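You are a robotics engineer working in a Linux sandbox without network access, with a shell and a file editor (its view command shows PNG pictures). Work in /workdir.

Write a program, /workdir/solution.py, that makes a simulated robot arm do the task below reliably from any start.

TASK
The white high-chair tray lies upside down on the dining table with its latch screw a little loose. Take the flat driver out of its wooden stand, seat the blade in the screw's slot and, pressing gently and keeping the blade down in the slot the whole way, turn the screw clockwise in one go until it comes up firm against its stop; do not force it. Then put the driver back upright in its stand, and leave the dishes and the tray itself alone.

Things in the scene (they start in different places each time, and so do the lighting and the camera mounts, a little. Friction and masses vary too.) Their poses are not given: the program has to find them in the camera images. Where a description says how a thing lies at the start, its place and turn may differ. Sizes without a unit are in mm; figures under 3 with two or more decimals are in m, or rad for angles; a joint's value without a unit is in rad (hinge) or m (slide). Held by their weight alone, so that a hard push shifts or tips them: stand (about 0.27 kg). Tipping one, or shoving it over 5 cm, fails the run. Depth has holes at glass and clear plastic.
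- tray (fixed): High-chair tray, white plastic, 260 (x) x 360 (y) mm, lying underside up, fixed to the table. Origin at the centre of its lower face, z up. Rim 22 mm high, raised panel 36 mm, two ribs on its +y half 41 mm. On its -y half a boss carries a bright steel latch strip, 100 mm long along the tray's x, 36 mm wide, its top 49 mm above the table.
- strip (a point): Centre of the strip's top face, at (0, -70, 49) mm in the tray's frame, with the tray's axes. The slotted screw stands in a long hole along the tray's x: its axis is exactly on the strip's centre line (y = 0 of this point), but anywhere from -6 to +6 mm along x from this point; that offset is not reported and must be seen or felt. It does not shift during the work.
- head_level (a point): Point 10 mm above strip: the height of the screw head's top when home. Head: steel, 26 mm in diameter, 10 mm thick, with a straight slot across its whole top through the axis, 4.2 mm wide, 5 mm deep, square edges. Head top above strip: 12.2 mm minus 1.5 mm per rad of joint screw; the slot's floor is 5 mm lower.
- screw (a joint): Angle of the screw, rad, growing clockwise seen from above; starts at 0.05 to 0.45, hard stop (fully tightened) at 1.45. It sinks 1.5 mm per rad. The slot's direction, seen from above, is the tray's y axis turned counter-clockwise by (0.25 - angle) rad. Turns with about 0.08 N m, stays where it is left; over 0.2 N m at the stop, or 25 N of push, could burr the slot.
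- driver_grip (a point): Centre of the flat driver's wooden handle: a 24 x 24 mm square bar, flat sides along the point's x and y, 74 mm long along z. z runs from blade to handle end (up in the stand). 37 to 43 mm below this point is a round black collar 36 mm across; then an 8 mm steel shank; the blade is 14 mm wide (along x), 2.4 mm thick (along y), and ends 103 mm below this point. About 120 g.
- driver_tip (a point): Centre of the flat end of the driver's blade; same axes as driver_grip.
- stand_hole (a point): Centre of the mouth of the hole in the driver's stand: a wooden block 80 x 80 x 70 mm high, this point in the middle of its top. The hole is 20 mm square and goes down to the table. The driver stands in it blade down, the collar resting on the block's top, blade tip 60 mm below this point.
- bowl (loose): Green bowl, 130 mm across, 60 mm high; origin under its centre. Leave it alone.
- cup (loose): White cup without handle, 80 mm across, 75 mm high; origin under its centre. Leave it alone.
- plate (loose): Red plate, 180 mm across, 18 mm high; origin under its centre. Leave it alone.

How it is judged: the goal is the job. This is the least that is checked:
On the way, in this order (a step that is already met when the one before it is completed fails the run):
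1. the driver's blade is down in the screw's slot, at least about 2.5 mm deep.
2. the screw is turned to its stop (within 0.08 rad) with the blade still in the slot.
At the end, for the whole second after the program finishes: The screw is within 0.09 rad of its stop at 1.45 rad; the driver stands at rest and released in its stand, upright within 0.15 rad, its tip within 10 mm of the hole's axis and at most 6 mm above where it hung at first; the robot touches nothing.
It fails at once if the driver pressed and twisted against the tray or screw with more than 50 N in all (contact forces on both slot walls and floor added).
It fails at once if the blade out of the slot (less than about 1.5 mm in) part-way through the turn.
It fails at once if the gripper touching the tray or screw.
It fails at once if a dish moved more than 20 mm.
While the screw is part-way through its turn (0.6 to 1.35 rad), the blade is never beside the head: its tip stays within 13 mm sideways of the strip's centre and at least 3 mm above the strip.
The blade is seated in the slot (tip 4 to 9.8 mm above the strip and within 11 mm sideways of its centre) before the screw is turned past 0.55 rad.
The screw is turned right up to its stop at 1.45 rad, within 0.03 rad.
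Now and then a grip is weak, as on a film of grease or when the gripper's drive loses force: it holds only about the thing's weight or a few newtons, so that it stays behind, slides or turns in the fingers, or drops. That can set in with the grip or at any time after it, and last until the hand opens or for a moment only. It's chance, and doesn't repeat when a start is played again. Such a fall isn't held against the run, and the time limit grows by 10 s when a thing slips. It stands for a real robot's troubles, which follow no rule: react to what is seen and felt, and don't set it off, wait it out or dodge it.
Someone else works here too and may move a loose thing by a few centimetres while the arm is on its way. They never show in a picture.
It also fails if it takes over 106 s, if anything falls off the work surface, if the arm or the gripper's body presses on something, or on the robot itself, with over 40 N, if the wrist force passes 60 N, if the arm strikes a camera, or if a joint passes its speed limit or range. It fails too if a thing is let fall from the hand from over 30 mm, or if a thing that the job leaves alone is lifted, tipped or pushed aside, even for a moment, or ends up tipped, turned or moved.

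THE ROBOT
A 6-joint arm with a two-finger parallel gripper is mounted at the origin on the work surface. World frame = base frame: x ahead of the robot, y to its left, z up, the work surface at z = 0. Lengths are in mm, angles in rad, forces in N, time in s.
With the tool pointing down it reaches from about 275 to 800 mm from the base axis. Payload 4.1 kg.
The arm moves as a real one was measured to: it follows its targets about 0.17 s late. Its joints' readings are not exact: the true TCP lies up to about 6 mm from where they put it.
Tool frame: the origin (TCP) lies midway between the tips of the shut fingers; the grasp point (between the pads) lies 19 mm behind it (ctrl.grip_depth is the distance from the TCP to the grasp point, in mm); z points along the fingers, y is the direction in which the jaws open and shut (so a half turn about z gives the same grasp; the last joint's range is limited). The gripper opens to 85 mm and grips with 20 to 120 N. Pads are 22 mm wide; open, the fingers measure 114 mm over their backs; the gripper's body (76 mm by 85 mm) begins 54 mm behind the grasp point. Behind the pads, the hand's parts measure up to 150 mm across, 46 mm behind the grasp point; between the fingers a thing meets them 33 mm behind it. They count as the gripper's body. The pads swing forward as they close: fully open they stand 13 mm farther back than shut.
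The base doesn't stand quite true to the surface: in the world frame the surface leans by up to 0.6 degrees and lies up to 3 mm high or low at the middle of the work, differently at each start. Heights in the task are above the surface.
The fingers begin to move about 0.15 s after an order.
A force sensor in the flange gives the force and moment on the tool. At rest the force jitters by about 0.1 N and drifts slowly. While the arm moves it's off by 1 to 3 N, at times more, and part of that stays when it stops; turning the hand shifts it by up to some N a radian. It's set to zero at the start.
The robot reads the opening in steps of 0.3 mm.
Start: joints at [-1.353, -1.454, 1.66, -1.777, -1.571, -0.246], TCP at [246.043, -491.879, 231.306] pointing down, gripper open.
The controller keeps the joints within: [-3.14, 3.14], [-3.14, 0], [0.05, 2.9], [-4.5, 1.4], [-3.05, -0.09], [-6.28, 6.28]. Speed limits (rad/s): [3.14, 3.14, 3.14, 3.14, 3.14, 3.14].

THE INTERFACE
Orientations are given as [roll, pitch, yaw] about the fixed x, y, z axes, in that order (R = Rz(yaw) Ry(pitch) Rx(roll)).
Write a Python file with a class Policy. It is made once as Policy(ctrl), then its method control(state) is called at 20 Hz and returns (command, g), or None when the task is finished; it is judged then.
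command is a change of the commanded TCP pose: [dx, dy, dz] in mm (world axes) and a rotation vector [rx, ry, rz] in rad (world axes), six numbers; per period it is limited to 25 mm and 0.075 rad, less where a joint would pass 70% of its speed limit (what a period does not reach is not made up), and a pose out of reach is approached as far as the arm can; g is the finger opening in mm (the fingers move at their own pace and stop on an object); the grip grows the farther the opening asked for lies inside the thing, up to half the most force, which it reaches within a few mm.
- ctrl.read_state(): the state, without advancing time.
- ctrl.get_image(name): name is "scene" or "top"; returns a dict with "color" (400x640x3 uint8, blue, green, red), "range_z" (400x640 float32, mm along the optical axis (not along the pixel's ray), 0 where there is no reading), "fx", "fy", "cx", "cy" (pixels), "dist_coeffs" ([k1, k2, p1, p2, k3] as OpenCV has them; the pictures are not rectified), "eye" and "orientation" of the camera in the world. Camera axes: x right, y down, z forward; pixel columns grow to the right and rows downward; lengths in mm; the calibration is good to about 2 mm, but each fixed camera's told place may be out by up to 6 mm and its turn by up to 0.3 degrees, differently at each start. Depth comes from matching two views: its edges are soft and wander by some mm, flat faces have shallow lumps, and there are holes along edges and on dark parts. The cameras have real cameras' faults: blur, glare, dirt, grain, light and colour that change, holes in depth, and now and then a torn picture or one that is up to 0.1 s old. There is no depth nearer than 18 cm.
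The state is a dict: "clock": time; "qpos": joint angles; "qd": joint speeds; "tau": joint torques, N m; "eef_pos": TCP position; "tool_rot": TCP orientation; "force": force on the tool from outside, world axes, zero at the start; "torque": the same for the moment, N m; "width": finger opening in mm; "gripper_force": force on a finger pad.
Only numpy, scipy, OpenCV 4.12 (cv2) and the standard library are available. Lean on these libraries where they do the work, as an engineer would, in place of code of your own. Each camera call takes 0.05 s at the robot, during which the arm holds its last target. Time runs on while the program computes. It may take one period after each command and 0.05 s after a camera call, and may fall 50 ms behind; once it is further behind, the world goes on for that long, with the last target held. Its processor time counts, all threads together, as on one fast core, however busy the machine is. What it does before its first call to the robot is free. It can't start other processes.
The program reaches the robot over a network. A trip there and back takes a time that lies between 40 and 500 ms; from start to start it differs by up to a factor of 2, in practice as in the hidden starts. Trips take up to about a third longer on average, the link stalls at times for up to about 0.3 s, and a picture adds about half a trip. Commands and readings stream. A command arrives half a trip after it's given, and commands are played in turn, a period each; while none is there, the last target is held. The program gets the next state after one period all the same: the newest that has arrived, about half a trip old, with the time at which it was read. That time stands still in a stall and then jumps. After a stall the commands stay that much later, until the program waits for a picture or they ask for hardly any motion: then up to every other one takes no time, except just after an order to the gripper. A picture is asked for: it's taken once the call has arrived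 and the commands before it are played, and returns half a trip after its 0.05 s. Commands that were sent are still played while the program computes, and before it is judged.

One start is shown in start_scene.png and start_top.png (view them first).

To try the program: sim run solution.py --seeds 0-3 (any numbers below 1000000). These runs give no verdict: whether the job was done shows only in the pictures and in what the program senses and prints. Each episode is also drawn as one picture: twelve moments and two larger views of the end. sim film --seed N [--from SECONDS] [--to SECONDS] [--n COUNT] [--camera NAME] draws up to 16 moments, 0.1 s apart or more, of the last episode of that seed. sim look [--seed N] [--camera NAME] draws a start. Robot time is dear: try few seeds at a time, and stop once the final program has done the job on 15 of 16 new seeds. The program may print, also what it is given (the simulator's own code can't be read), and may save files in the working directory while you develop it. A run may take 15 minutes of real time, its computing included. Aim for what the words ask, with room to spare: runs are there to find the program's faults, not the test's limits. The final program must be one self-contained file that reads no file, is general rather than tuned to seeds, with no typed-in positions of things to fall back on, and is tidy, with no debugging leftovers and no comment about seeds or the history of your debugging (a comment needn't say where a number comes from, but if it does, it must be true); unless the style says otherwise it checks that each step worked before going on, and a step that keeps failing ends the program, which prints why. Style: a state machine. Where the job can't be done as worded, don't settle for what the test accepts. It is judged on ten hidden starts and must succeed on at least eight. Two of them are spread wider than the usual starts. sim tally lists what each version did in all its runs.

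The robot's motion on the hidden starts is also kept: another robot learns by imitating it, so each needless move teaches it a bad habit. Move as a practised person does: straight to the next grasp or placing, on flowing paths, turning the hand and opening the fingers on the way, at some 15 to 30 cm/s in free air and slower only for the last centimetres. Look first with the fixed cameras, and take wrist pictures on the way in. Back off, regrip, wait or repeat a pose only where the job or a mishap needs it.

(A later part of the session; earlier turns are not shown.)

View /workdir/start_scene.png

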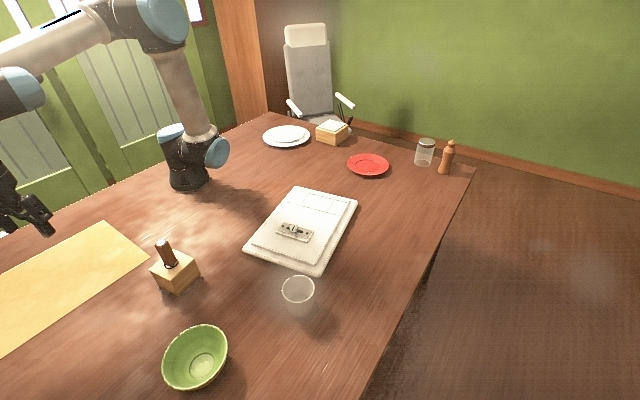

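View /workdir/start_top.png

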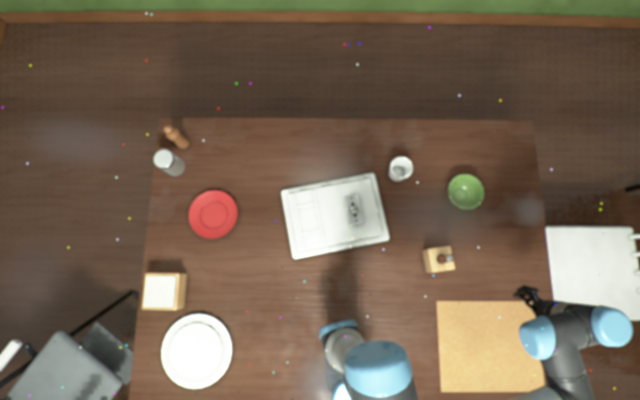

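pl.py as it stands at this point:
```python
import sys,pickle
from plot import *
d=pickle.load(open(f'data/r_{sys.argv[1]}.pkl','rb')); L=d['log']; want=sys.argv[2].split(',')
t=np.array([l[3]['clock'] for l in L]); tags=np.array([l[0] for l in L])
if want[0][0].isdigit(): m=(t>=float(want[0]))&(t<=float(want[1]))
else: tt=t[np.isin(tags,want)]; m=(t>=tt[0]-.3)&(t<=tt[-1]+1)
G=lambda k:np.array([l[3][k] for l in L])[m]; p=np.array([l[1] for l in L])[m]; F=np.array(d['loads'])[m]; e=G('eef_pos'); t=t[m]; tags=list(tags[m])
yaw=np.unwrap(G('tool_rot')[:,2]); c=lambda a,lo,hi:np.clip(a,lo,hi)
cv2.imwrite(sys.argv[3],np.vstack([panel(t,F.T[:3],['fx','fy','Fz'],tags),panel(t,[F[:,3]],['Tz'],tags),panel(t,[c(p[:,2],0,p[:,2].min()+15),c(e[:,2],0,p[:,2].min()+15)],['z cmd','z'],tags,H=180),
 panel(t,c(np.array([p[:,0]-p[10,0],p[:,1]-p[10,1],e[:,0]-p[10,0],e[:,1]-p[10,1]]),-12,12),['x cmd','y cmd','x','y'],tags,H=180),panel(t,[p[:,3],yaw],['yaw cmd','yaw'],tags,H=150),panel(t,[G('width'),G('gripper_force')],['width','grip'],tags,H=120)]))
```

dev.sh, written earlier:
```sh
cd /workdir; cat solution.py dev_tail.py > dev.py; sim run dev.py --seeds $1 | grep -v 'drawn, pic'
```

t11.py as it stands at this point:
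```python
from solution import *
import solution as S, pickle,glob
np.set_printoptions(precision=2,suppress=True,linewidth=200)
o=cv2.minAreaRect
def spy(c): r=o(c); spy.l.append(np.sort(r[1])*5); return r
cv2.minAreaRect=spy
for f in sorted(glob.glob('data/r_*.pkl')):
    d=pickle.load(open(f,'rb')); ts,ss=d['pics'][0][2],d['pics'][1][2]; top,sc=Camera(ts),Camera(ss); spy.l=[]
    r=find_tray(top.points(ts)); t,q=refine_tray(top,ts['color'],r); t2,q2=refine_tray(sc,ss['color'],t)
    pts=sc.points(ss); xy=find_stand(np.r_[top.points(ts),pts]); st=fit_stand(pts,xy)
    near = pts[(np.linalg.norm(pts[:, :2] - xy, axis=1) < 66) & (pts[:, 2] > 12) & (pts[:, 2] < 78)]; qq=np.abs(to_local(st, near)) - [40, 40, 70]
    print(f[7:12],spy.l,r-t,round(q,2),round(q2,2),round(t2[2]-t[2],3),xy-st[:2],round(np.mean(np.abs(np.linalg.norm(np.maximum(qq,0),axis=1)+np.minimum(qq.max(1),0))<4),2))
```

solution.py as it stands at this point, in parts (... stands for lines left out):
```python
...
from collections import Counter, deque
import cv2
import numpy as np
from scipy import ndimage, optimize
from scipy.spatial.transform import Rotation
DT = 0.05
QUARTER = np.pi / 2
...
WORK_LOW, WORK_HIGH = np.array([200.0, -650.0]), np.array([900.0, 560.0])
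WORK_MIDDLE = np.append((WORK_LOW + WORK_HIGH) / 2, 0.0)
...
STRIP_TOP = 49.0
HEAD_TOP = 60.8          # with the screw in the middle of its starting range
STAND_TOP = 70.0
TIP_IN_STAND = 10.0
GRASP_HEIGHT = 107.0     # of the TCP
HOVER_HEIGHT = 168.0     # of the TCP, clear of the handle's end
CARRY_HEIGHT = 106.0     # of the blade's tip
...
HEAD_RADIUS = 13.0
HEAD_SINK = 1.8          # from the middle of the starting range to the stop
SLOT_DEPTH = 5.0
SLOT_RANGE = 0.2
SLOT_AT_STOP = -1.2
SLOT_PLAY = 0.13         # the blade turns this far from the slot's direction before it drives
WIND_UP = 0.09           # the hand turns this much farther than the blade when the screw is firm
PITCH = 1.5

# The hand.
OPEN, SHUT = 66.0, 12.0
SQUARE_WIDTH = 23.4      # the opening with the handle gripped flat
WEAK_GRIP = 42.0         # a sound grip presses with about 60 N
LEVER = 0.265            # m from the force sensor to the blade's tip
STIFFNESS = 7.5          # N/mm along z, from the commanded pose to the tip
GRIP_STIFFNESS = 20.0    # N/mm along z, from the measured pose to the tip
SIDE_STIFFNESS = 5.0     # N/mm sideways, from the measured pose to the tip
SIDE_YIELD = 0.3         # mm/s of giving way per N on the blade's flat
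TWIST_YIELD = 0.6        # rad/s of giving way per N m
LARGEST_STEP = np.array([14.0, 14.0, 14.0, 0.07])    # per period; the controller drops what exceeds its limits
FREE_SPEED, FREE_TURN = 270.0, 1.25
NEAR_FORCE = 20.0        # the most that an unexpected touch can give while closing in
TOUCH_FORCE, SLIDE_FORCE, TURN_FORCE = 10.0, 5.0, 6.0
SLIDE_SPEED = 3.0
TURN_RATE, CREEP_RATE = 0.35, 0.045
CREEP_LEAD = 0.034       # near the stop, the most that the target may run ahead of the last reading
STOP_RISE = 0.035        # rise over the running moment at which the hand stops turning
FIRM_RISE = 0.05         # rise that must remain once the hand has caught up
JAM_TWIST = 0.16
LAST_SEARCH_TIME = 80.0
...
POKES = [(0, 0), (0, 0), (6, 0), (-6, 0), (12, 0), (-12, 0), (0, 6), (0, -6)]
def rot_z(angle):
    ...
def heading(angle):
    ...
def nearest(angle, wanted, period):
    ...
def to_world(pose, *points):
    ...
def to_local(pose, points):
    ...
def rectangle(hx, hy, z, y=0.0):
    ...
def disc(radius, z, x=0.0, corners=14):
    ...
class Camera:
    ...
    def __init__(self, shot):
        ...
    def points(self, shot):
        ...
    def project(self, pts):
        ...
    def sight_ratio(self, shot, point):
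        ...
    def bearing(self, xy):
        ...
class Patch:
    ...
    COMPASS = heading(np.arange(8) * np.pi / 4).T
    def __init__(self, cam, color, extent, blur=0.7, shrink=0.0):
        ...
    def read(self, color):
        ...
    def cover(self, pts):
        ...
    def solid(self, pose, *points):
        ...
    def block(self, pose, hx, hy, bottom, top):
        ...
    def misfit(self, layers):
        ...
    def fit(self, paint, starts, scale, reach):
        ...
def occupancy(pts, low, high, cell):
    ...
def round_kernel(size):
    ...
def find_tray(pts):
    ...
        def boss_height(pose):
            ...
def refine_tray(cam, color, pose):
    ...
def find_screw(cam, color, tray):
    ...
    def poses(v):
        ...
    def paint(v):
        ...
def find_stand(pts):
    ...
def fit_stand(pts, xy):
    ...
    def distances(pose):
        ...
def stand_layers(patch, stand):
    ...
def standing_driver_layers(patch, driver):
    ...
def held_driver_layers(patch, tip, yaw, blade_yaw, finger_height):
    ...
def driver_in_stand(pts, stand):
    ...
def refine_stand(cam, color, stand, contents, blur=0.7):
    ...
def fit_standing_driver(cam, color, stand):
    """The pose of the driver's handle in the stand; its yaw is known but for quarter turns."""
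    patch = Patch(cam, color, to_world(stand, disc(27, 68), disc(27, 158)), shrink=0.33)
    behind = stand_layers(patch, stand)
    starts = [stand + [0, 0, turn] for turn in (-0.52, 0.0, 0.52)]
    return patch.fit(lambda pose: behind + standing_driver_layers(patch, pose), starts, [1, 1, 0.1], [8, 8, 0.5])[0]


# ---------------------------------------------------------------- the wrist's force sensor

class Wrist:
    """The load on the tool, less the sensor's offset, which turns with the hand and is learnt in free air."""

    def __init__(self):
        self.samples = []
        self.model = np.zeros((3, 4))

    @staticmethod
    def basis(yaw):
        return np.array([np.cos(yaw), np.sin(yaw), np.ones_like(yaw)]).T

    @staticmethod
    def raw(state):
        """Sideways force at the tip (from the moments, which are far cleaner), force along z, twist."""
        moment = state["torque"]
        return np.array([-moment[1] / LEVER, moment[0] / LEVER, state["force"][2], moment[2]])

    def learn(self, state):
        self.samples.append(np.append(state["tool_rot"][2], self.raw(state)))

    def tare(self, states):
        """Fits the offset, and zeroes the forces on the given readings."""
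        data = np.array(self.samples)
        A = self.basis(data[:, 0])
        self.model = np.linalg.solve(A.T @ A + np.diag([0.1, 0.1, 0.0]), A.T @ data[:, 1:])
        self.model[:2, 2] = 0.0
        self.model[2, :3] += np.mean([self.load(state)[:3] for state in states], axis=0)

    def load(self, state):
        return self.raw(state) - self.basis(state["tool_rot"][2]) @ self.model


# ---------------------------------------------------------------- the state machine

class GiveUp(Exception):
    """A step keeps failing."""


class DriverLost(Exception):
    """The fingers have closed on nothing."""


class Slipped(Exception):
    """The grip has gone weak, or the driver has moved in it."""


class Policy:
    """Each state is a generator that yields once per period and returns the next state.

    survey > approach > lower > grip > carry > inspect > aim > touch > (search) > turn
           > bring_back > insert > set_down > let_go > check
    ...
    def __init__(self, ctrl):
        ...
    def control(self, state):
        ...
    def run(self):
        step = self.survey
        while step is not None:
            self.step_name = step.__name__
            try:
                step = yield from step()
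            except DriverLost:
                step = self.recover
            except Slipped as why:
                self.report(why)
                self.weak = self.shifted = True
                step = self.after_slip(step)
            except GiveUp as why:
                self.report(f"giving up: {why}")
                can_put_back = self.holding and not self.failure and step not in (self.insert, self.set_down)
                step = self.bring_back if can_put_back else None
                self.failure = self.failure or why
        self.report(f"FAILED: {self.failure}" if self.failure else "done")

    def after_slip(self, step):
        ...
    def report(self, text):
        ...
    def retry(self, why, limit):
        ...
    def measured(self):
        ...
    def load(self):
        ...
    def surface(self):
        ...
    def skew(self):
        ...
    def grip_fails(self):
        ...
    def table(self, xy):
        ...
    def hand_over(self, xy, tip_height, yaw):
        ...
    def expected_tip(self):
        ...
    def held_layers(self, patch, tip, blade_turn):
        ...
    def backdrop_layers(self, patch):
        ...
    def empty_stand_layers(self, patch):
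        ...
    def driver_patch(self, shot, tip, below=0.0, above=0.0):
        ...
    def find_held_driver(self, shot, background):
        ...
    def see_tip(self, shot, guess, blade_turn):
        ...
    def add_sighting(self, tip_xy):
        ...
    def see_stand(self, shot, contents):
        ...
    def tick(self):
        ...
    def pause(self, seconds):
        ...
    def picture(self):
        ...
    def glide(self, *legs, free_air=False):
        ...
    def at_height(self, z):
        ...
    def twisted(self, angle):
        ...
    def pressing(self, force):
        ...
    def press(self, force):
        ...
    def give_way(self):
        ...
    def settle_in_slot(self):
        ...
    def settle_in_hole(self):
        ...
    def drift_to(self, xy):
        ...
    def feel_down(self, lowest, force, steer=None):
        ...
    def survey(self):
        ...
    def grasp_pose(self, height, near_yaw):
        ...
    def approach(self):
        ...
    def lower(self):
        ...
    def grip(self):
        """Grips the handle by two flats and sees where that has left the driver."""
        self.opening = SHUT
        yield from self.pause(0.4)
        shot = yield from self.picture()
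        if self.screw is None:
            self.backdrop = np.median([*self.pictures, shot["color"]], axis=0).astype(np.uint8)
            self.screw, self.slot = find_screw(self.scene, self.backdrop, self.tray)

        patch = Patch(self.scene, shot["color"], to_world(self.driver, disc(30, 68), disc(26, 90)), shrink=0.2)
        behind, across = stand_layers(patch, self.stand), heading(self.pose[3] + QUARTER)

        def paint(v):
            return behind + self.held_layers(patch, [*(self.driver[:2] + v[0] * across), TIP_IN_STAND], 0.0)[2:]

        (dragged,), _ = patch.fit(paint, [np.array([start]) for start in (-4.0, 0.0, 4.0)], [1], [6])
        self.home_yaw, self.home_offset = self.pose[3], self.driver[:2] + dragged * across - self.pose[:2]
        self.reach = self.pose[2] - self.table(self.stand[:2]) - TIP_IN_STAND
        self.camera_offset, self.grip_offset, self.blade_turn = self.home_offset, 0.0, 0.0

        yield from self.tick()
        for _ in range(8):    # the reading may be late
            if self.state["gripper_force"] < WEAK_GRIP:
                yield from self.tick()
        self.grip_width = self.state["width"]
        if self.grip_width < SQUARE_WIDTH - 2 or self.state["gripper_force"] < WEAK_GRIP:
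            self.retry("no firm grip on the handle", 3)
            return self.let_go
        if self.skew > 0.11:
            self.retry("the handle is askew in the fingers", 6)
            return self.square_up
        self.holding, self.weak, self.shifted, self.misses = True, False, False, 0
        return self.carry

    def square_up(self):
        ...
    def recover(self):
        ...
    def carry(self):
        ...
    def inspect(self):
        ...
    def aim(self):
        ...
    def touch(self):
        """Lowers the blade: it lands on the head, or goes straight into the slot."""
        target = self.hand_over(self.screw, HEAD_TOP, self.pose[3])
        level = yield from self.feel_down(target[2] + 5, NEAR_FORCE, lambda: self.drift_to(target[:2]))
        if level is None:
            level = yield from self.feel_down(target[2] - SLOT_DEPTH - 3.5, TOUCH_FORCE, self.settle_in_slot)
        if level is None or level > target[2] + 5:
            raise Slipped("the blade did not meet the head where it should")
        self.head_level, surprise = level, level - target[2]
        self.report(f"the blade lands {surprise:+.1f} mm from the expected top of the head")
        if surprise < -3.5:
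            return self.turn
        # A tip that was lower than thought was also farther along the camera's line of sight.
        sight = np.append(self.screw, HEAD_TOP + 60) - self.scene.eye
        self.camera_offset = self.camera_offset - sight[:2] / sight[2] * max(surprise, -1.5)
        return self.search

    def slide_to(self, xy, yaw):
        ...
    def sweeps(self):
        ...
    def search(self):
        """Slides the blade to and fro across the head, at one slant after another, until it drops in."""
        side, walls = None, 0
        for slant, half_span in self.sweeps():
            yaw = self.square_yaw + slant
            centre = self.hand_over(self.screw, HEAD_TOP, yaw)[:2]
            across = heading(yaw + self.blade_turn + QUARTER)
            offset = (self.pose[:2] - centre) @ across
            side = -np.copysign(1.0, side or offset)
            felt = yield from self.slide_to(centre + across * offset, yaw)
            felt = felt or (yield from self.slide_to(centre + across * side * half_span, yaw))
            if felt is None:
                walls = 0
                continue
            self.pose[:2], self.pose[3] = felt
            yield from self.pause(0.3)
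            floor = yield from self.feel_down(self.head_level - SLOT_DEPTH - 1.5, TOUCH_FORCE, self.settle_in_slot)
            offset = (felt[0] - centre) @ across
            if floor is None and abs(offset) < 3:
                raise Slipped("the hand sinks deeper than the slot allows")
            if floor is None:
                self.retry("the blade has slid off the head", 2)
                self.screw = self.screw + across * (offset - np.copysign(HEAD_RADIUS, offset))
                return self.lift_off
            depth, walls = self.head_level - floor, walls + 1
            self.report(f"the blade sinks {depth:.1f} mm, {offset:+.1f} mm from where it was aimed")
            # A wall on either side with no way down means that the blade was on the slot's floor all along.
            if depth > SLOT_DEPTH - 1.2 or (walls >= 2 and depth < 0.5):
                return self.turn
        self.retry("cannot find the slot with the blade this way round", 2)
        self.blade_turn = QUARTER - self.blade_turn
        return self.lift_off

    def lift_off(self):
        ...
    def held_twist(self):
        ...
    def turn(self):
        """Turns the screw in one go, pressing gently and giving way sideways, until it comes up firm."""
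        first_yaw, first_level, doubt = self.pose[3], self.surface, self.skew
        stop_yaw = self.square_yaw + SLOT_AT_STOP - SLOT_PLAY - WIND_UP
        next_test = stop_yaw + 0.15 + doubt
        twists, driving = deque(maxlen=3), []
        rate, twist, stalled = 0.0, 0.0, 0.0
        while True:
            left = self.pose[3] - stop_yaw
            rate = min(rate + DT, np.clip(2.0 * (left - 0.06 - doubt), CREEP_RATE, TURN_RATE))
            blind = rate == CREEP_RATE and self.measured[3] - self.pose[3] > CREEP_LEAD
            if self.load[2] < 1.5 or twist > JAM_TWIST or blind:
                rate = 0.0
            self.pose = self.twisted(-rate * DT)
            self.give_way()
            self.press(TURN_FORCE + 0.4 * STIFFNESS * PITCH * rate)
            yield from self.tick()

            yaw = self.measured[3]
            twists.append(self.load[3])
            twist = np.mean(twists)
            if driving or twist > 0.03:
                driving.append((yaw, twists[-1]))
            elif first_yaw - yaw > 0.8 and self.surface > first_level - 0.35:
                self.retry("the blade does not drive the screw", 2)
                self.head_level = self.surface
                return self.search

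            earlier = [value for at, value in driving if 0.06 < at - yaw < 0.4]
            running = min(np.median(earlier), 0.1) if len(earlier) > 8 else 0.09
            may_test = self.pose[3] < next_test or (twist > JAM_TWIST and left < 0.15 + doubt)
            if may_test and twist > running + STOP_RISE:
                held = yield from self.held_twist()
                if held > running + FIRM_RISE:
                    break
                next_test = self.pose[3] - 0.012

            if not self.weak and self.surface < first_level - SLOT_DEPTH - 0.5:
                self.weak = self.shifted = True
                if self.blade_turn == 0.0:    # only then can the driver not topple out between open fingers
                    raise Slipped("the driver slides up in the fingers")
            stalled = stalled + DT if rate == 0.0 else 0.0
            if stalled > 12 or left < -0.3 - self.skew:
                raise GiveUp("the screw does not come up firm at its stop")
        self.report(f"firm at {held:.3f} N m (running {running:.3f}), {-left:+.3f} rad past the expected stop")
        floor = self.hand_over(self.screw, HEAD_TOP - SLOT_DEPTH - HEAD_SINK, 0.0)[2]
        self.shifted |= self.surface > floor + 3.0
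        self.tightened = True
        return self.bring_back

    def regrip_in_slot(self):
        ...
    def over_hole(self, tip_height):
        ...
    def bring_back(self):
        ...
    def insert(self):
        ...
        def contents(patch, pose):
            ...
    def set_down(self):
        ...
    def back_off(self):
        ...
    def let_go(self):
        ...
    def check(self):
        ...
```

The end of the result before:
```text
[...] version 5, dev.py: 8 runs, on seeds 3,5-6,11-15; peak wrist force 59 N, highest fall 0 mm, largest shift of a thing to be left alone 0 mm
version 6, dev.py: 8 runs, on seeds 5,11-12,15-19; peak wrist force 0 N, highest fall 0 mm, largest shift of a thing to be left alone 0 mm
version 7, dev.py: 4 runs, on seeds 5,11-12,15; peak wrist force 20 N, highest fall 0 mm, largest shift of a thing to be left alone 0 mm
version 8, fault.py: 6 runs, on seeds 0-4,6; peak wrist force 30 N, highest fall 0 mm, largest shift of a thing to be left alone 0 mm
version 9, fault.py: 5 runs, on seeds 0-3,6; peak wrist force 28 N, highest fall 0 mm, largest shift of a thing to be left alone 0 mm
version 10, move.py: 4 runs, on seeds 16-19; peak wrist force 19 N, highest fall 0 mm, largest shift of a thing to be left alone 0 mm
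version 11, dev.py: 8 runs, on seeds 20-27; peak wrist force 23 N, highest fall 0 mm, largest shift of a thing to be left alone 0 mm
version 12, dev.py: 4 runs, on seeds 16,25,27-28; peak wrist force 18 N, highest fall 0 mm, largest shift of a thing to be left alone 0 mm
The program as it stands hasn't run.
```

```bash
cd /workdir && sed -n 827,838p solution.py; python3 pl.py 35524 touch,search,turn a.png; python3 - <<'E'
import pickle,glob,numpy as np
for f in sorted(glob.glob('data/r_*.pkl')):
    d=pickle.load(open(f,'rb')); L=d['log']
    g=np.array([l[3]['gripper_force'] for l in L if l[0] in('carry','inspect','aim','touch','search','turn','bring_back','insert','set_down')])
    if len(g): print(f,len(g),np.percentile(g,[0,1,50,100]).round(1))
E
```

View /workdir/a.png

```text
    def inspect(self):
        """Sees how the driver sits in the hand and which way its blade lies."""
        shot = yield from self.picture()
        tip, slid = self.find_held_driver(shot, self.backdrop_layers)
        if slid:
            raise Slipped(f"the driver has slid {slid:.0f} mm in the fingers")
        fits = {turn: self.see_tip(shot, tip, turn) for turn in (0.0, QUARTER)}
        self.blade_turn = min(fits, key=lambda turn: fits[turn][1])
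        self.blade_is_clear = abs(fits[0.0][1] - fits[QUARTER][1]) > 20
        self.sightings = []
        self.add_sighting(fits[self.blade_turn][0])
        return self.aim
data/r_33350.pkl 427 [57.7 57.7 58.1 59.4]
data/r_34455.pkl 404 [58.5 58.5 58.7 59.9]
data/r_34541.pkl 491 [58.3 58.3 58.4 60.1]
data/r_34763.pkl 479 [58.7 58.7 58.8 60.3]
data/r_35080.pkl 567 [58.7 58.7 58.9 60.2]
data/r_35167.pkl 744 [19.1 19.1 58.7 60.2]
data/r_35186.pkl 434 [58.6 58.6 58.9 59.8]
data/r_35261.pkl 303 [17.2 17.2 17.2 65.8]
data/r_35270.pkl 845 [20.  20.  59.2 60.5]
data/r_35275.pkl 691 [58.6 58.6 58.8 60.1]
data/r_35392.pkl 450 [58.7 58.7 59.  60.4]
data/r_35456.pkl 599 [25.7 25.8 58.4 59.9]
data/r_35524.pkl 784 [44.1 44.1 45.  59.1]
data/r_35675.pkl 470 [58.4 58.4 58.7 59.9]
data/r_35952.pkl 502 [58.6 58.6 59.  60.4]
data/r_36015.pkl 634 [20.2 58.7 59.7 61.2]
data/r_36078.pkl 454 [58.6 58.6 58.9 60.2]
data/r_36116.pkl 412 [58.7 58.7 59.  60.3]
data/r_36731.pkl 497 [58.7 58.7 59.1 60.1]
data/r_36741.pkl 501 [58.7 58.7 59.3 60.4]
data/r_36788.pkl 414 [58.7 58.7 58.8 60. ]
data/r_36898.pkl 436 [57.3 57.3 57.9 58.8]
data/r_37772.pkl 468 [58.1 58.2 58.3 60.2]
data/r_37868.pkl 427 [55.8 55.9 56.5 58.6]
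data/r_38101.pkl 520 [58.6 58.6 58.9 60.2]
data/r_38396.pkl 394 [58.7 58.7 59.  60.3]
data/r_38523.pkl 504 [58.6 58.6 59.1 60.4]
data/r_38774.pkl 493 [58.7 58.7 58.9 60.3]
data/r_38835.pkl 579 [57.3 57.3 57.5 59.8]
```

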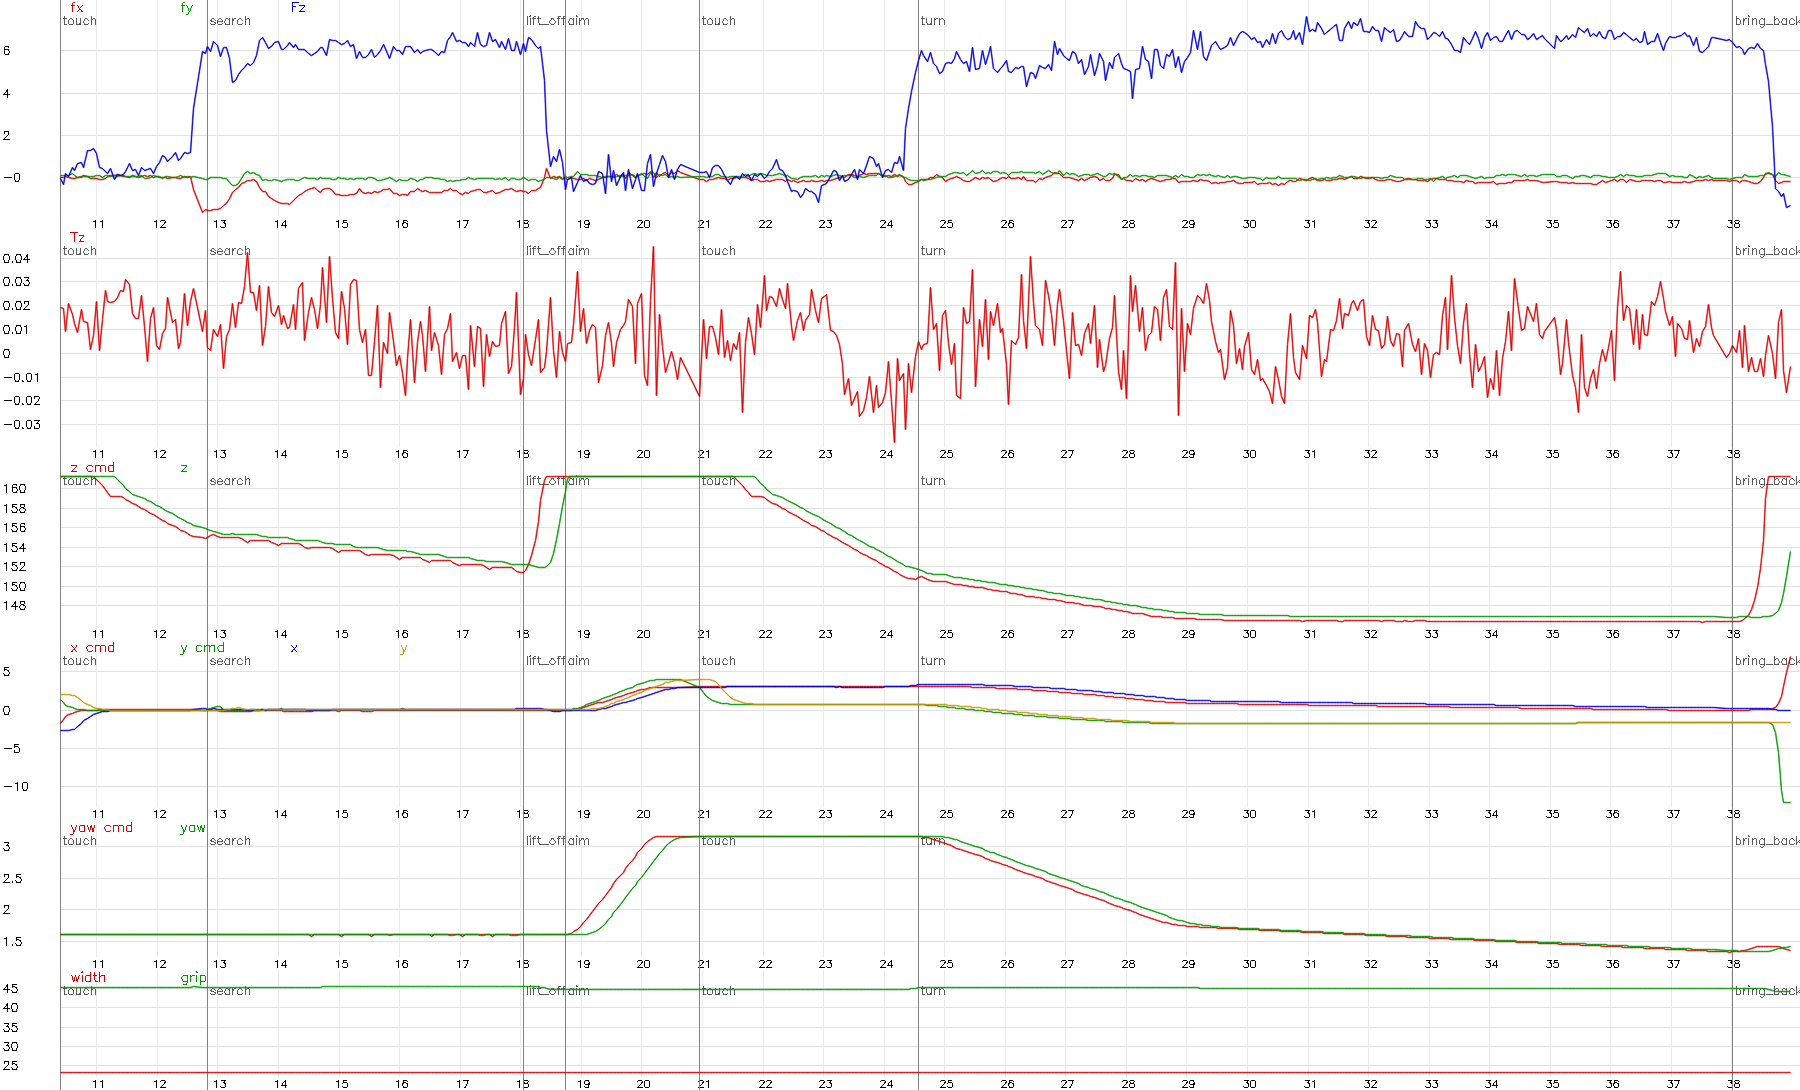

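```bash
cd /workdir && python3 - <<'E'
import pickle,glob,numpy as np
for f in sorted(glob.glob('data/r_*.pkl')):
    d=pickle.load(open(f,'rb')); L=d['log']
    if 'loads' not in d: continue
    idx=[i for i,l in enumerate(L) if l[0]=='turn']
    if len(idx)<60: continue
    y=np.unwrap([L[i][3]['tool_rot'][2] for i in idx]); tr=y[0]-y; T=np.array([d['loads'][i][3] for i in idx])
    m=np.convolve(T,np.ones(10)/10,'full')[:len(T)]
    k=np.argmax(m>0.03)
    print(f,'starts at %.2f'%tr[k],'median .6-.8: %.3f'%np.median(T[(tr>.6)&(tr<.8)]), 'total %.2f'%tr.max())
E
python3 - <<'E'
s=open('/workdir/solution.py').read()
def rep(a,b):
    global s
    assert s.count(a)==1,a
    s=s.replace(a,b)
rep("WEAK_GRIP = 42.0         # a sound grip presses with about 60 N","WEAK_GRIP = 51.0         # a sound grip presses with 55 to 60 N")
rep('''        if self.grip_width < SQUARE_WIDTH - 2 or self.state["gripper_force"] < WEAK_GRIP:
            self.retry("no firm grip on the handle", 3)
            return self.let_go
        if self.skew > 0.11:
            self.retry("the handle is askew in the fingers", 6)
            return self.square_up
''','''        if self.skew > 0.11:
            self.retry("the handle is askew in the fingers", 6)
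            return self.square_up
        if self.grip_width < SQUARE_WIDTH - 2 or self.state["gripper_force"] < WEAK_GRIP:
            self.retry("no firm grip on the handle", 3)
            return self.let_go
''')
rep('''                return self.turn
        self.retry("cannot find''','''                return self.turn
            if walls >= 3:
                raise Slipped("the hand sinks bit by bit, so the grip gives")
        self.retry("cannot find''')
rep('''        twists, driving = deque(maxlen=3), []
''','''        twists, driving = [0.0] * 10, []
''')
rep('''            twist = np.mean(twists)
            if driving or twist > 0.03:
                driving.append((yaw, twists[-1]))
            elif first_yaw - yaw > 0.8 and self.surface > first_level - 0.35:
                self.retry("the blade does not drive the screw", 2)
                self.head_level = self.surface
                return self.search
''','''            twist = np.mean(twists[-3:])
            if driving or np.mean(twists[-10:]) > 0.03:
                driving.append((yaw, twists[-1]))
            elif first_yaw - yaw > 0.85:
                self.retry("the blade does not drive the screw", 2)
                self.head_level = self.surface
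                self.weak = self.surface < first_level - 0.6    # only the grip can have given way
                self.shifted |= self.weak
                return self.bring_back if self.weak else self.search
''')
open('/workdir/solution.py','w').write(s)
E
```

```text
data/r_33350.pkl starts at 0.20 median .6-.8: 0.079 total 1.24
data/r_34455.pkl starts at 0.23 median .6-.8: 0.055 total 1.24
data/r_34541.pkl starts at 0.29 median .6-.8: 0.080 total 1.38
data/r_34763.pkl starts at 0.22 median .6-.8: 0.066 total 1.56
data/r_35080.pkl starts at 0.25 median .6-.8: 0.080 total 1.49
data/r_35167.pkl starts at 0.25 median .6-.8: 0.076 total 1.36
data/r_35186.pkl starts at 0.26 median .6-.8: 0.068 total 1.26
data/r_35270.pkl starts at 0.02 median .6-.8: 0.070 total 1.28
data/r_35275.pkl starts at 0.19 median .6-.8: 0.045 total 1.34
data/r_35392.pkl starts at 0.23 median .6-.8: 0.110 total 1.57
data/r_35456.pkl starts at 0.27 median .6-.8: 0.064 total 1.45
data/r_35524.pkl starts at 0.00 median .6-.8: 0.006 total 1.83
data/r_35675.pkl starts at 0.25 median .6-.8: 0.070 total 1.44
data/r_35952.pkl starts at 0.25 median .6-.8: 0.091 total 1.57
data/r_36015.pkl starts at 0.26 median .6-.8: -0.007 total 1.27
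data/r_36078.pkl starts at 0.35 median .6-.8: 0.082 total 1.40
data/r_36116.pkl starts at 0.35 median .6-.8: 0.080 total 1.38
data/r_36731.pkl starts at 0.08 median .6-.8: 0.086 total 1.37
data/r_36741.pkl starts at 0.22 median .6-.8: 0.093 total 1.57
data/r_36788.pkl starts at 0.34 median .6-.8: 0.090 total 1.51
data/r_36898.pkl starts at 0.09 median .6-.8: 0.090 total 1.20
data/r_37772.pkl starts at 0.01 median .6-.8: 0.103 total 1.56
data/r_37868.pkl starts at 0.25 median .6-.8: 0.062 total 1.46
data/r_38101.pkl starts at 0.39 median .6-.8: 0.067 total 1.57
data/r_38396.pkl starts at 0.25 median .6-.8: 0.074 total 1.28
data/r_38523.pkl starts at 0.33 median .6-.8: 0.088 total 1.44
data/r_38774.pkl starts at 0.27 median .6-.8: 0.071 total 1.58
data/r_38835.pkl starts at 0.18 median .6-.8: 0.088 total 1.37
```

```bash
cd /workdir && cat > grease_tail.py <<'E'

_P2=Policy
F={36015:('aim',4.0),35270:('aim',2.2),35167:('turn',3.0)}
class Policy(_P2):
    f=None; on=False; used=False; o=23.7; n=0
    def control(s,st):
        if s.ctrl.pics and s.f is None: s.f=F[int(s.ctrl.pics[0][2]['eye'][0]*100)]; print('FAULT',s.f)
        real=st['gripper_force']
        if s.on: st=dict(st,gripper_force=58.,width=s.grip_width)
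        r=super().control(st)
        if r is None or s.f is None: return r
        if s.step_name==s.f[0] and not s.used: s.on=s.used=True
        if s.on and r[1]>25: s.on=False
        if s.on:
            s.n+=1
            if s.n>10: s.o+=np.clip(0.0012*(real-s.f[1]),-.02,.02)
            if s.n%30==0: print('   pad',round(real,1),round(s.o,2))
            return r[0],s.o
        return r
E
cat solution.py dev_tail.py grease_tail.py > fault.py; sim run fault.py --seeds 0-2
```

```text
seed 0: ran (33.62 s, 0.84 s of it while the program computed)
  peaks (forces smoothed over 0.04 s; joint_speed as a share of its limit): {'wrist_N': 12.03, 'joint_speed': 0.32}
  printed:
    FAULT ('aim', 4.0)
       pad 6.1 23.93
       pad 3.7 23.94
     12.2 s  touch: the blade lands -0.9 mm from the expected top of the head
       pad 3.9 23.95
       pad 3.1 23.92
     15.1 s  search: the blade sinks 4.8 mm, -0.1 mm from where it was aimed
       pad 4.2 23.93
       pad 4.5 23.94
       pad 4.1 23.96
       pad 3.7 23.95
     21.7 s  turn: firm at 0.141 N m (running 0.074), +0.007 rad past the expected stop
       pad 4.6 23.96
       pad 2.4 23.92
       pad 3.6 23.88
       pad 3.9 23.87
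       pad 4.0 23.87
       pad 4.0 23.87
     31.8 s  check: done
    log r_36015
seed 1: ran (38.27 s, 0.86 s of it while the program computed)
  peaks (forces smoothed over 0.04 s; joint_speed as a share of its limit): {'wrist_N': 8.0, 'joint_speed': 0.39}
  printed:
    FAULT ('aim', 2.2)
       pad 4.5 23.98
       pad 1.5 23.95
     13.3 s  touch: the blade lands -1.2 mm from the expected top of the head
       pad 2.6 23.94
       pad 3.8 23.96
       pad 1.9 23.97
       pad 2.1 23.97
     18.7 s  search: the blade sinks 4.8 mm, -1.0 mm from where it was aimed
       pad 2.8 24.0
       pad 2.8 24.02
       pad 2.6 24.04
       pad 2.6 24.05
       pad 3.8 24.08
     25.5 s  turn: firm at 0.160 N m (running 0.081), +0.018 rad past the expected stop
       pad 0.0 24.07
       pad 0.0 23.99
       pad 0.0 23.91
       pad 0.0 23.83
       pad 0.0 23.75
       pad 0.0 23.68
     36.5 s  check: giving up: the driver is not upright in its stand
     36.5 s  check: FAILED: the driver is not upright in its stand
    log r_35270
seed 2: ran (35.65 s, 0.82 s of it while the program computed)
  peaks (forces smoothed over 0.04 s; joint_speed as a share of its limit): {'wrist_N': 10.83, 'joint_speed': 0.36}
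  printed:
    FAULT ('turn', 3.0)
     14.5 s  touch: the blade lands -6.2 mm from the expected top of the head
       pad 8.6 24.01
       pad 3.5 24.07
       pad 3.3 24.08
       pad 3.2 24.09
       pad 4.5 24.11
     22.0 s  turn: firm at 0.165 N m (running 0.076), +0.030 rad past the expected stop
       pad 1.4 24.12
       pad 2.1 24.07
       pad 2.6 24.05
       pad 2.8 24.04
       pad 0.9 24.02
       pad 1.5 23.95
     33.7 s  check: done
    log r_35167
seed 0 drawn, picture: /workdir/pics/film_72_0.png
seed 1 drawn, picture: /workdir/pics/film_72_1.png
seed 2 drawn, picture: /workdir/pics/film_72_2.png
3 run
```

View /workdir/pics/film_72_1.png

```bash
cd /workdir && sim film --seed 1 --from 25.5 --to 33 --n 12
```

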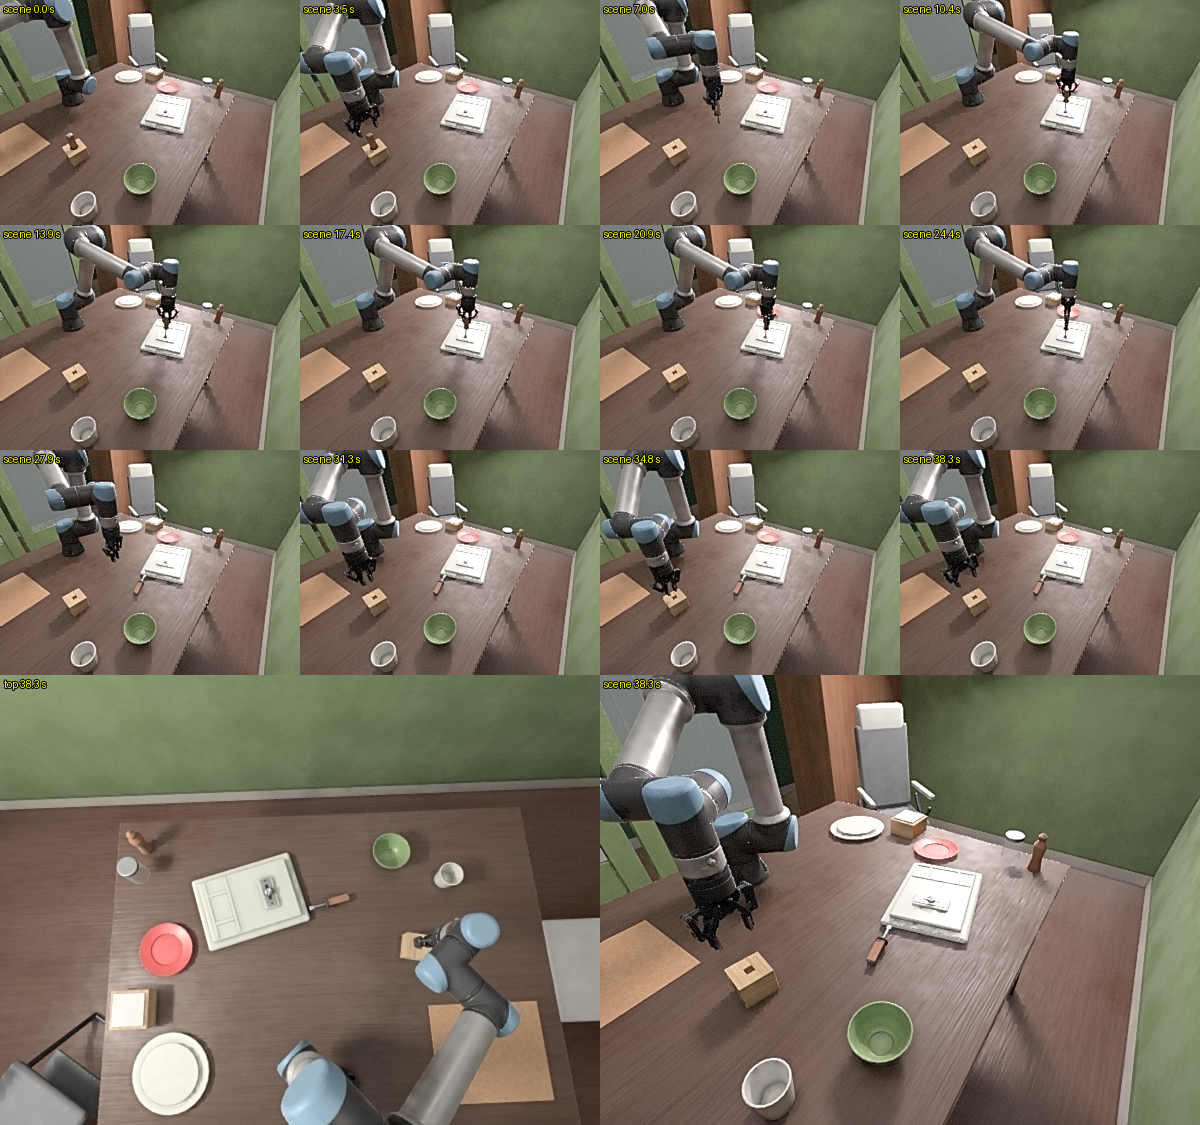

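```text
picture: /workdir/pics/part_1_1.png
```

```bash
cd /workdir && awk 'length>120' solution.py; python3 -m pyflakes solution.py 2>&1 | head; sim run solution.py --seeds 100-107
```

```text
seed 100: ran (32.04 s, 0.56 s of it while the program computed)
  peaks (forces smoothed over 0.04 s; joint_speed as a share of its limit): {'wrist_N': 12.7, 'joint_speed': 0.32}
  printed:
     11.6 s  touch: the blade lands +0.8 mm from the expected top of the head
     14.6 s  search: the blade sinks 4.8 mm, -0.5 mm from where it was aimed
     21.3 s  turn: firm at 0.143 N m (running 0.078), +0.013 rad past the expected stop
     30.3 s  check: done
seed 101: ran (30.52 s, 0.55 s of it while the program computed)
  peaks (forces smoothed over 0.04 s; joint_speed as a share of its limit): {'wrist_N': 11.1, 'joint_speed': 0.38}
  printed:
     11.7 s  touch: the blade lands +0.3 mm from the expected top of the head
     14.5 s  search: the blade sinks 4.8 mm, -1.2 mm from where it was aimed
     20.9 s  turn: firm at 0.137 N m (running 0.071), +0.001 rad past the expected stop
     28.7 s  check: done
seed 102: ran (34.13 s, 0.55 s of it while the program computed)
  peaks (forces smoothed over 0.04 s; joint_speed as a share of its limit): {'wrist_N': 14.55, 'joint_speed': 0.34}
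  printed:
     12.8 s  touch: the blade lands -2.0 mm from the expected top of the head
     16.8 s  search: the blade sinks 4.9 mm, +2.5 mm from where it was aimed
     24.0 s  turn: firm at 0.168 N m (running 0.085), +0.031 rad past the expected stop
     32.5 s  check: done
seed 103: ran (34.0 s, 0.59 s of it while the program computed)
  peaks (forces smoothed over 0.04 s; joint_speed as a share of its limit): {'wrist_N': 13.0, 'joint_speed': 0.39}
  printed:
     12.9 s  touch: the blade lands -0.3 mm from the expected top of the head
     15.1 s  search: the blade sinks 4.3 mm, -0.9 mm from where it was aimed
     23.1 s  turn: firm at 0.181 N m (running 0.086), +0.040 rad past the expected stop
     32.2 s  check: done
seed 104: ran (30.57 s, 0.6 s of it while the program computed)
  peaks (forces smoothed over 0.04 s; joint_speed as a share of its limit): {'wrist_N': 11.08, 'joint_speed': 0.35}
  printed:
     13.5 s  touch: the blade lands -4.4 mm from the expected top of the head
     20.1 s  turn: firm at 0.156 N m (running 0.076), +0.007 rad past the expected stop
     28.9 s  check: done
seed 105: ran (33.9 s, 0.58 s of it while the program computed)
  peaks (forces smoothed over 0.04 s; joint_speed as a share of its limit): {'wrist_N': 10.59, 'joint_speed': 0.39}
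  printed:
     15.1 s  touch: the blade lands -5.3 mm from the expected top of the head
     23.1 s  turn: firm at 0.158 N m (running 0.082), +0.005 rad past the expected stop
     32.1 s  check: done
seed 106: ran (34.95 s, 0.62 s of it while the program computed)
  peaks (forces smoothed over 0.04 s; joint_speed as a share of its limit): {'wrist_N': 14.2, 'joint_speed': 0.4}
  printed:
     15.1 s  touch: the blade lands -4.0 mm from the expected top of the head
     23.1 s  turn: firm at 0.153 N m (running 0.072), +0.029 rad past the expected stop
     33.1 s  check: done
seed 107: ran (31.42 s, 0.57 s of it while the program computed)
  peaks (forces smoothed over 0.04 s; joint_speed as a share of its limit): {'wrist_N': 11.25, 'joint_speed': 0.39}
  printed:
     11.6 s  touch: the blade lands +1.7 mm from the expected top of the head
     14.8 s  search: the blade sinks 4.8 mm, -0.5 mm from where it was aimed
     21.1 s  turn: firm at 0.120 N m (running 0.069), -0.041 rad past the expected stop
     29.8 s  check: done
seed 100 drawn, picture: /workdir/pics/film_80_100.png
seed 101 drawn, picture: /workdir/pics/film_80_101.png
seed 102 drawn, picture: /workdir/pics/film_80_102.png
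seed 103 drawn, picture: /workdir/pics/film_80_103.png
seed 104 drawn, picture: /workdir/pics/film_80_104.png
seed 105 drawn, picture: /workdir/pics/film_80_105.png
seed 106 drawn, picture: /workdir/pics/film_80_106.png
seed 107 drawn, picture: /workdir/pics/film_80_107.png
8 run
```

```bash
cd /workdir && sim run solution.py --seeds 108-115
```

View /workdir/pics/film_80_107.png

```text
seed 108: ran (32.71 s, 0.53 s of it while the program computed)
  peaks (forces smoothed over 0.04 s; joint_speed as a share of its limit): {'wrist_N': 12.78, 'joint_speed': 0.39}
  printed:
     12.6 s  touch: the blade lands -3.4 mm from the expected top of the head
     14.2 s  search: the blade sinks -0.0 mm, -1.7 mm from where it was aimed
     15.6 s  search: the blade sinks 0.0 mm, -2.3 mm from where it was aimed
     22.7 s  turn: firm at 0.138 N m (running 0.073), -0.003 rad past the expected stop
     31.1 s  check: done
seed 109: ran (35.11 s, 0.57 s of it while the program computed)
  peaks (forces smoothed over 0.04 s; joint_speed as a share of its limit): {'wrist_N': 15.23, 'joint_speed': 0.39}
  printed:
     12.5 s  touch: the blade lands +1.7 mm from the expected top of the head
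     16.3 s  search: the blade sinks 4.9 mm, -0.3 mm from where it was aimed
     23.9 s  turn: firm at 0.156 N m (running 0.071), +0.015 rad past the expected stop
     33.3 s  check: done
seed 110: ran (34.44 s, 0.62 s of it while the program computed)
  peaks (forces smoothed over 0.04 s; joint_speed as a share of its limit): {'wrist_N': 14.55, 'joint_speed': 0.38}
  printed:
     12.9 s  touch: the blade lands +0.8 mm from the expected top of the head
     16.0 s  search: the blade sinks 4.8 mm, -0.2 mm from where it was aimed
     22.9 s  turn: firm at 0.161 N m (running 0.072), +0.020 rad past the expected stop
     32.6 s  check: done
seed 111: ran (31.97 s, 0.57 s of it while the program computed)
  peaks (forces smoothed over 0.04 s; joint_speed as a share of its limit): {'wrist_N': 15.16, 'joint_speed': 0.39}
  printed:
     14.0 s  touch: the blade lands -3.9 mm from the expected top of the head
     21.6 s  turn: firm at 0.154 N m (running 0.075), +0.010 rad past the expected stop
     30.2 s  check: done
seed 112: ran (32.87 s, 0.53 s of it while the program computed)
  peaks (forces smoothed over 0.04 s; joint_speed as a share of its limit): {'wrist_N': 9.14, 'joint_speed': 0.38}
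  printed:
     14.3 s  touch: the blade lands -5.1 mm from the expected top of the head
     22.0 s  turn: firm at 0.143 N m (running 0.078), +0.015 rad past the expected stop
     31.1 s  check: done
seed 113: ran (37.06 s, 0.66 s of it while the program computed)
  peaks (forces smoothed over 0.04 s; joint_speed as a share of its limit): {'wrist_N': 15.82, 'joint_speed': 0.39}
  printed:
      5.6 s  grip: no firm grip on the handle
      6.7 s  let_go: taking the driver anew
     18.5 s  touch: the blade lands -4.9 mm from the expected top of the head
     26.2 s  turn: firm at 0.141 N m (running 0.068), +0.018 rad past the expected stop
     35.3 s  check: done
seed 114: ran (31.16 s, 0.61 s of it while the program computed)
  peaks (forces smoothed over 0.04 s; joint_speed as a share of its limit): {'wrist_N': 11.4, 'joint_speed': 0.48}
  printed:
     13.1 s  touch: the blade lands -4.9 mm from the expected top of the head
     20.4 s  turn: firm at 0.075 N m (running -0.005), +0.022 rad past the expected stop
     29.5 s  check: done
seed 115: ran (34.56 s, 0.62 s of it while the program computed)
  peaks (forces smoothed over 0.04 s; joint_speed as a share of its limit): {'wrist_N': 10.13, 'joint_speed': 0.39}
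  printed:
     12.0 s  touch: the blade lands +0.6 mm from the expected top of the head
     17.1 s  search: the blade sinks 4.9 mm, +1.4 mm from where it was aimed
     24.2 s  turn: firm at 0.139 N m (running 0.074), +0.013 rad past the expected stop
     32.8 s  check: done
seed 108 drawn, picture: /workdir/pics/film_88_108.png
seed 109 drawn, picture: /workdir/pics/film_88_109.png
seed 110 drawn, picture: /workdir/pics/film_88_110.png
seed 111 drawn, picture: /workdir/pics/film_88_111.png
seed 112 drawn, picture: /workdir/pics/film_88_112.png
seed 113 drawn, picture: /workdir/pics/film_88_113.png
seed 114 drawn, picture: /workdir/pics/film_88_114.png
seed 115 drawn, picture: /workdir/pics/film_88_115.png
8 run
```

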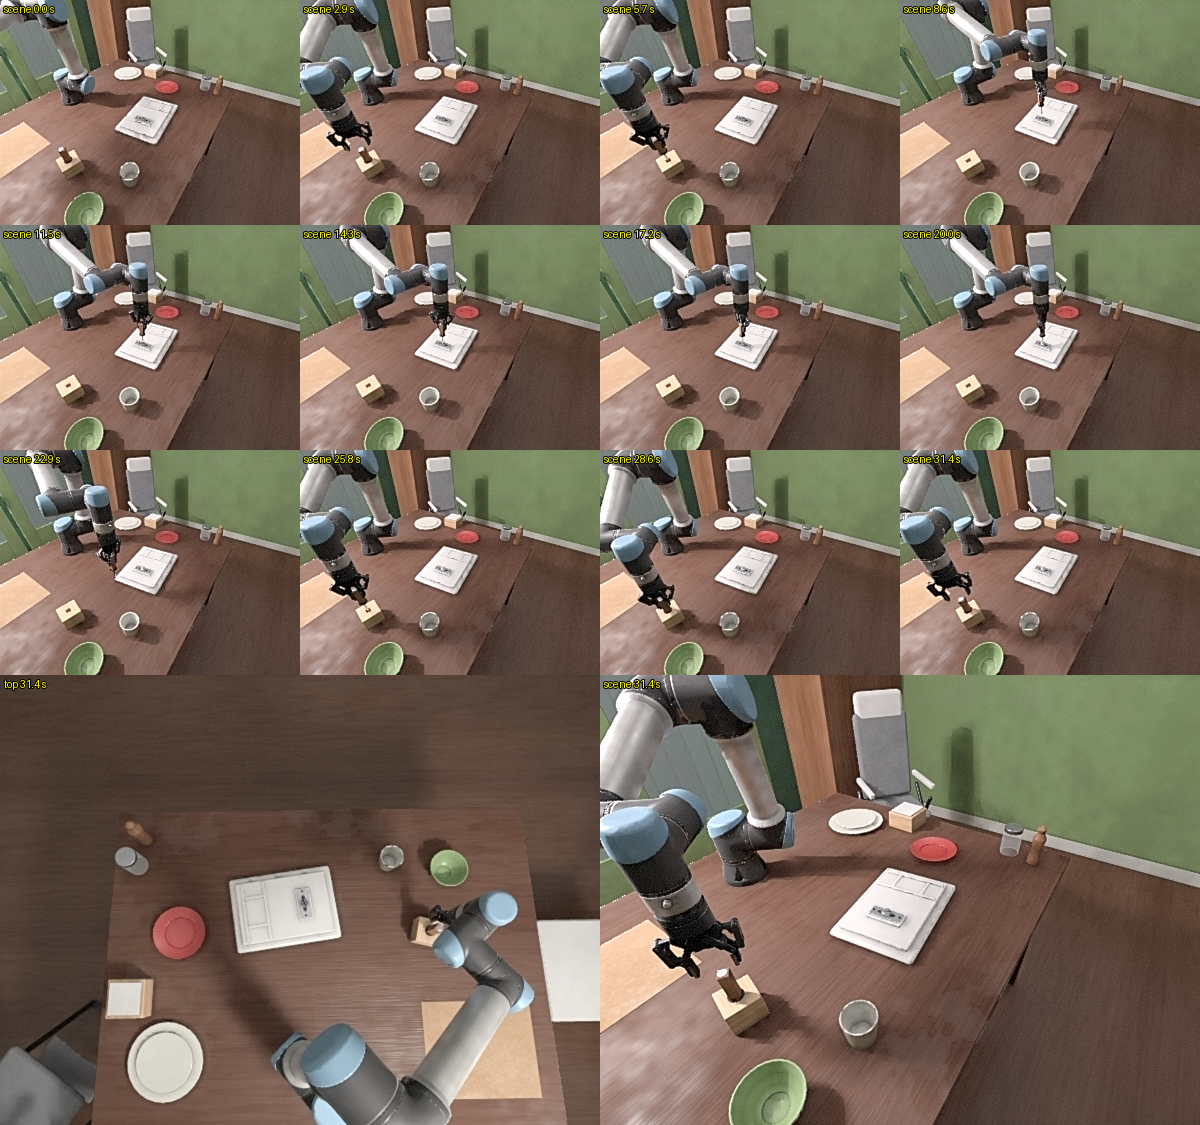

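```bash
cd /workdir && bash dev.sh 107,114
```

```text
seed 107: ran (32.23 s, 0.79 s of it while the program computed)
  peaks (forces smoothed over 0.04 s; joint_speed as a share of its limit): {'wrist_N': 10.67, 'joint_speed': 0.39}
  printed:
     11.7 s  touch: the blade lands +1.8 mm from the expected top of the head
     15.0 s  search: the blade sinks 4.8 mm, -0.5 mm from where it was aimed
     21.8 s  turn: firm at 0.134 N m (running 0.078), -0.030 rad past the expected stop
     30.6 s  check: done
    log r_34979
seed 114: ran (31.57 s, 0.91 s of it while the program computed)
  peaks (forces smoothed over 0.04 s; joint_speed as a share of its limit): {'wrist_N': 11.76, 'joint_speed': 0.48}
  printed:
     13.3 s  touch: the blade lands -5.0 mm from the expected top of the head
     20.6 s  turn: firm at 0.069 N m (running -0.003), +0.024 rad past the expected stop
     29.8 s  check: done
    log r_37304
2 run
```

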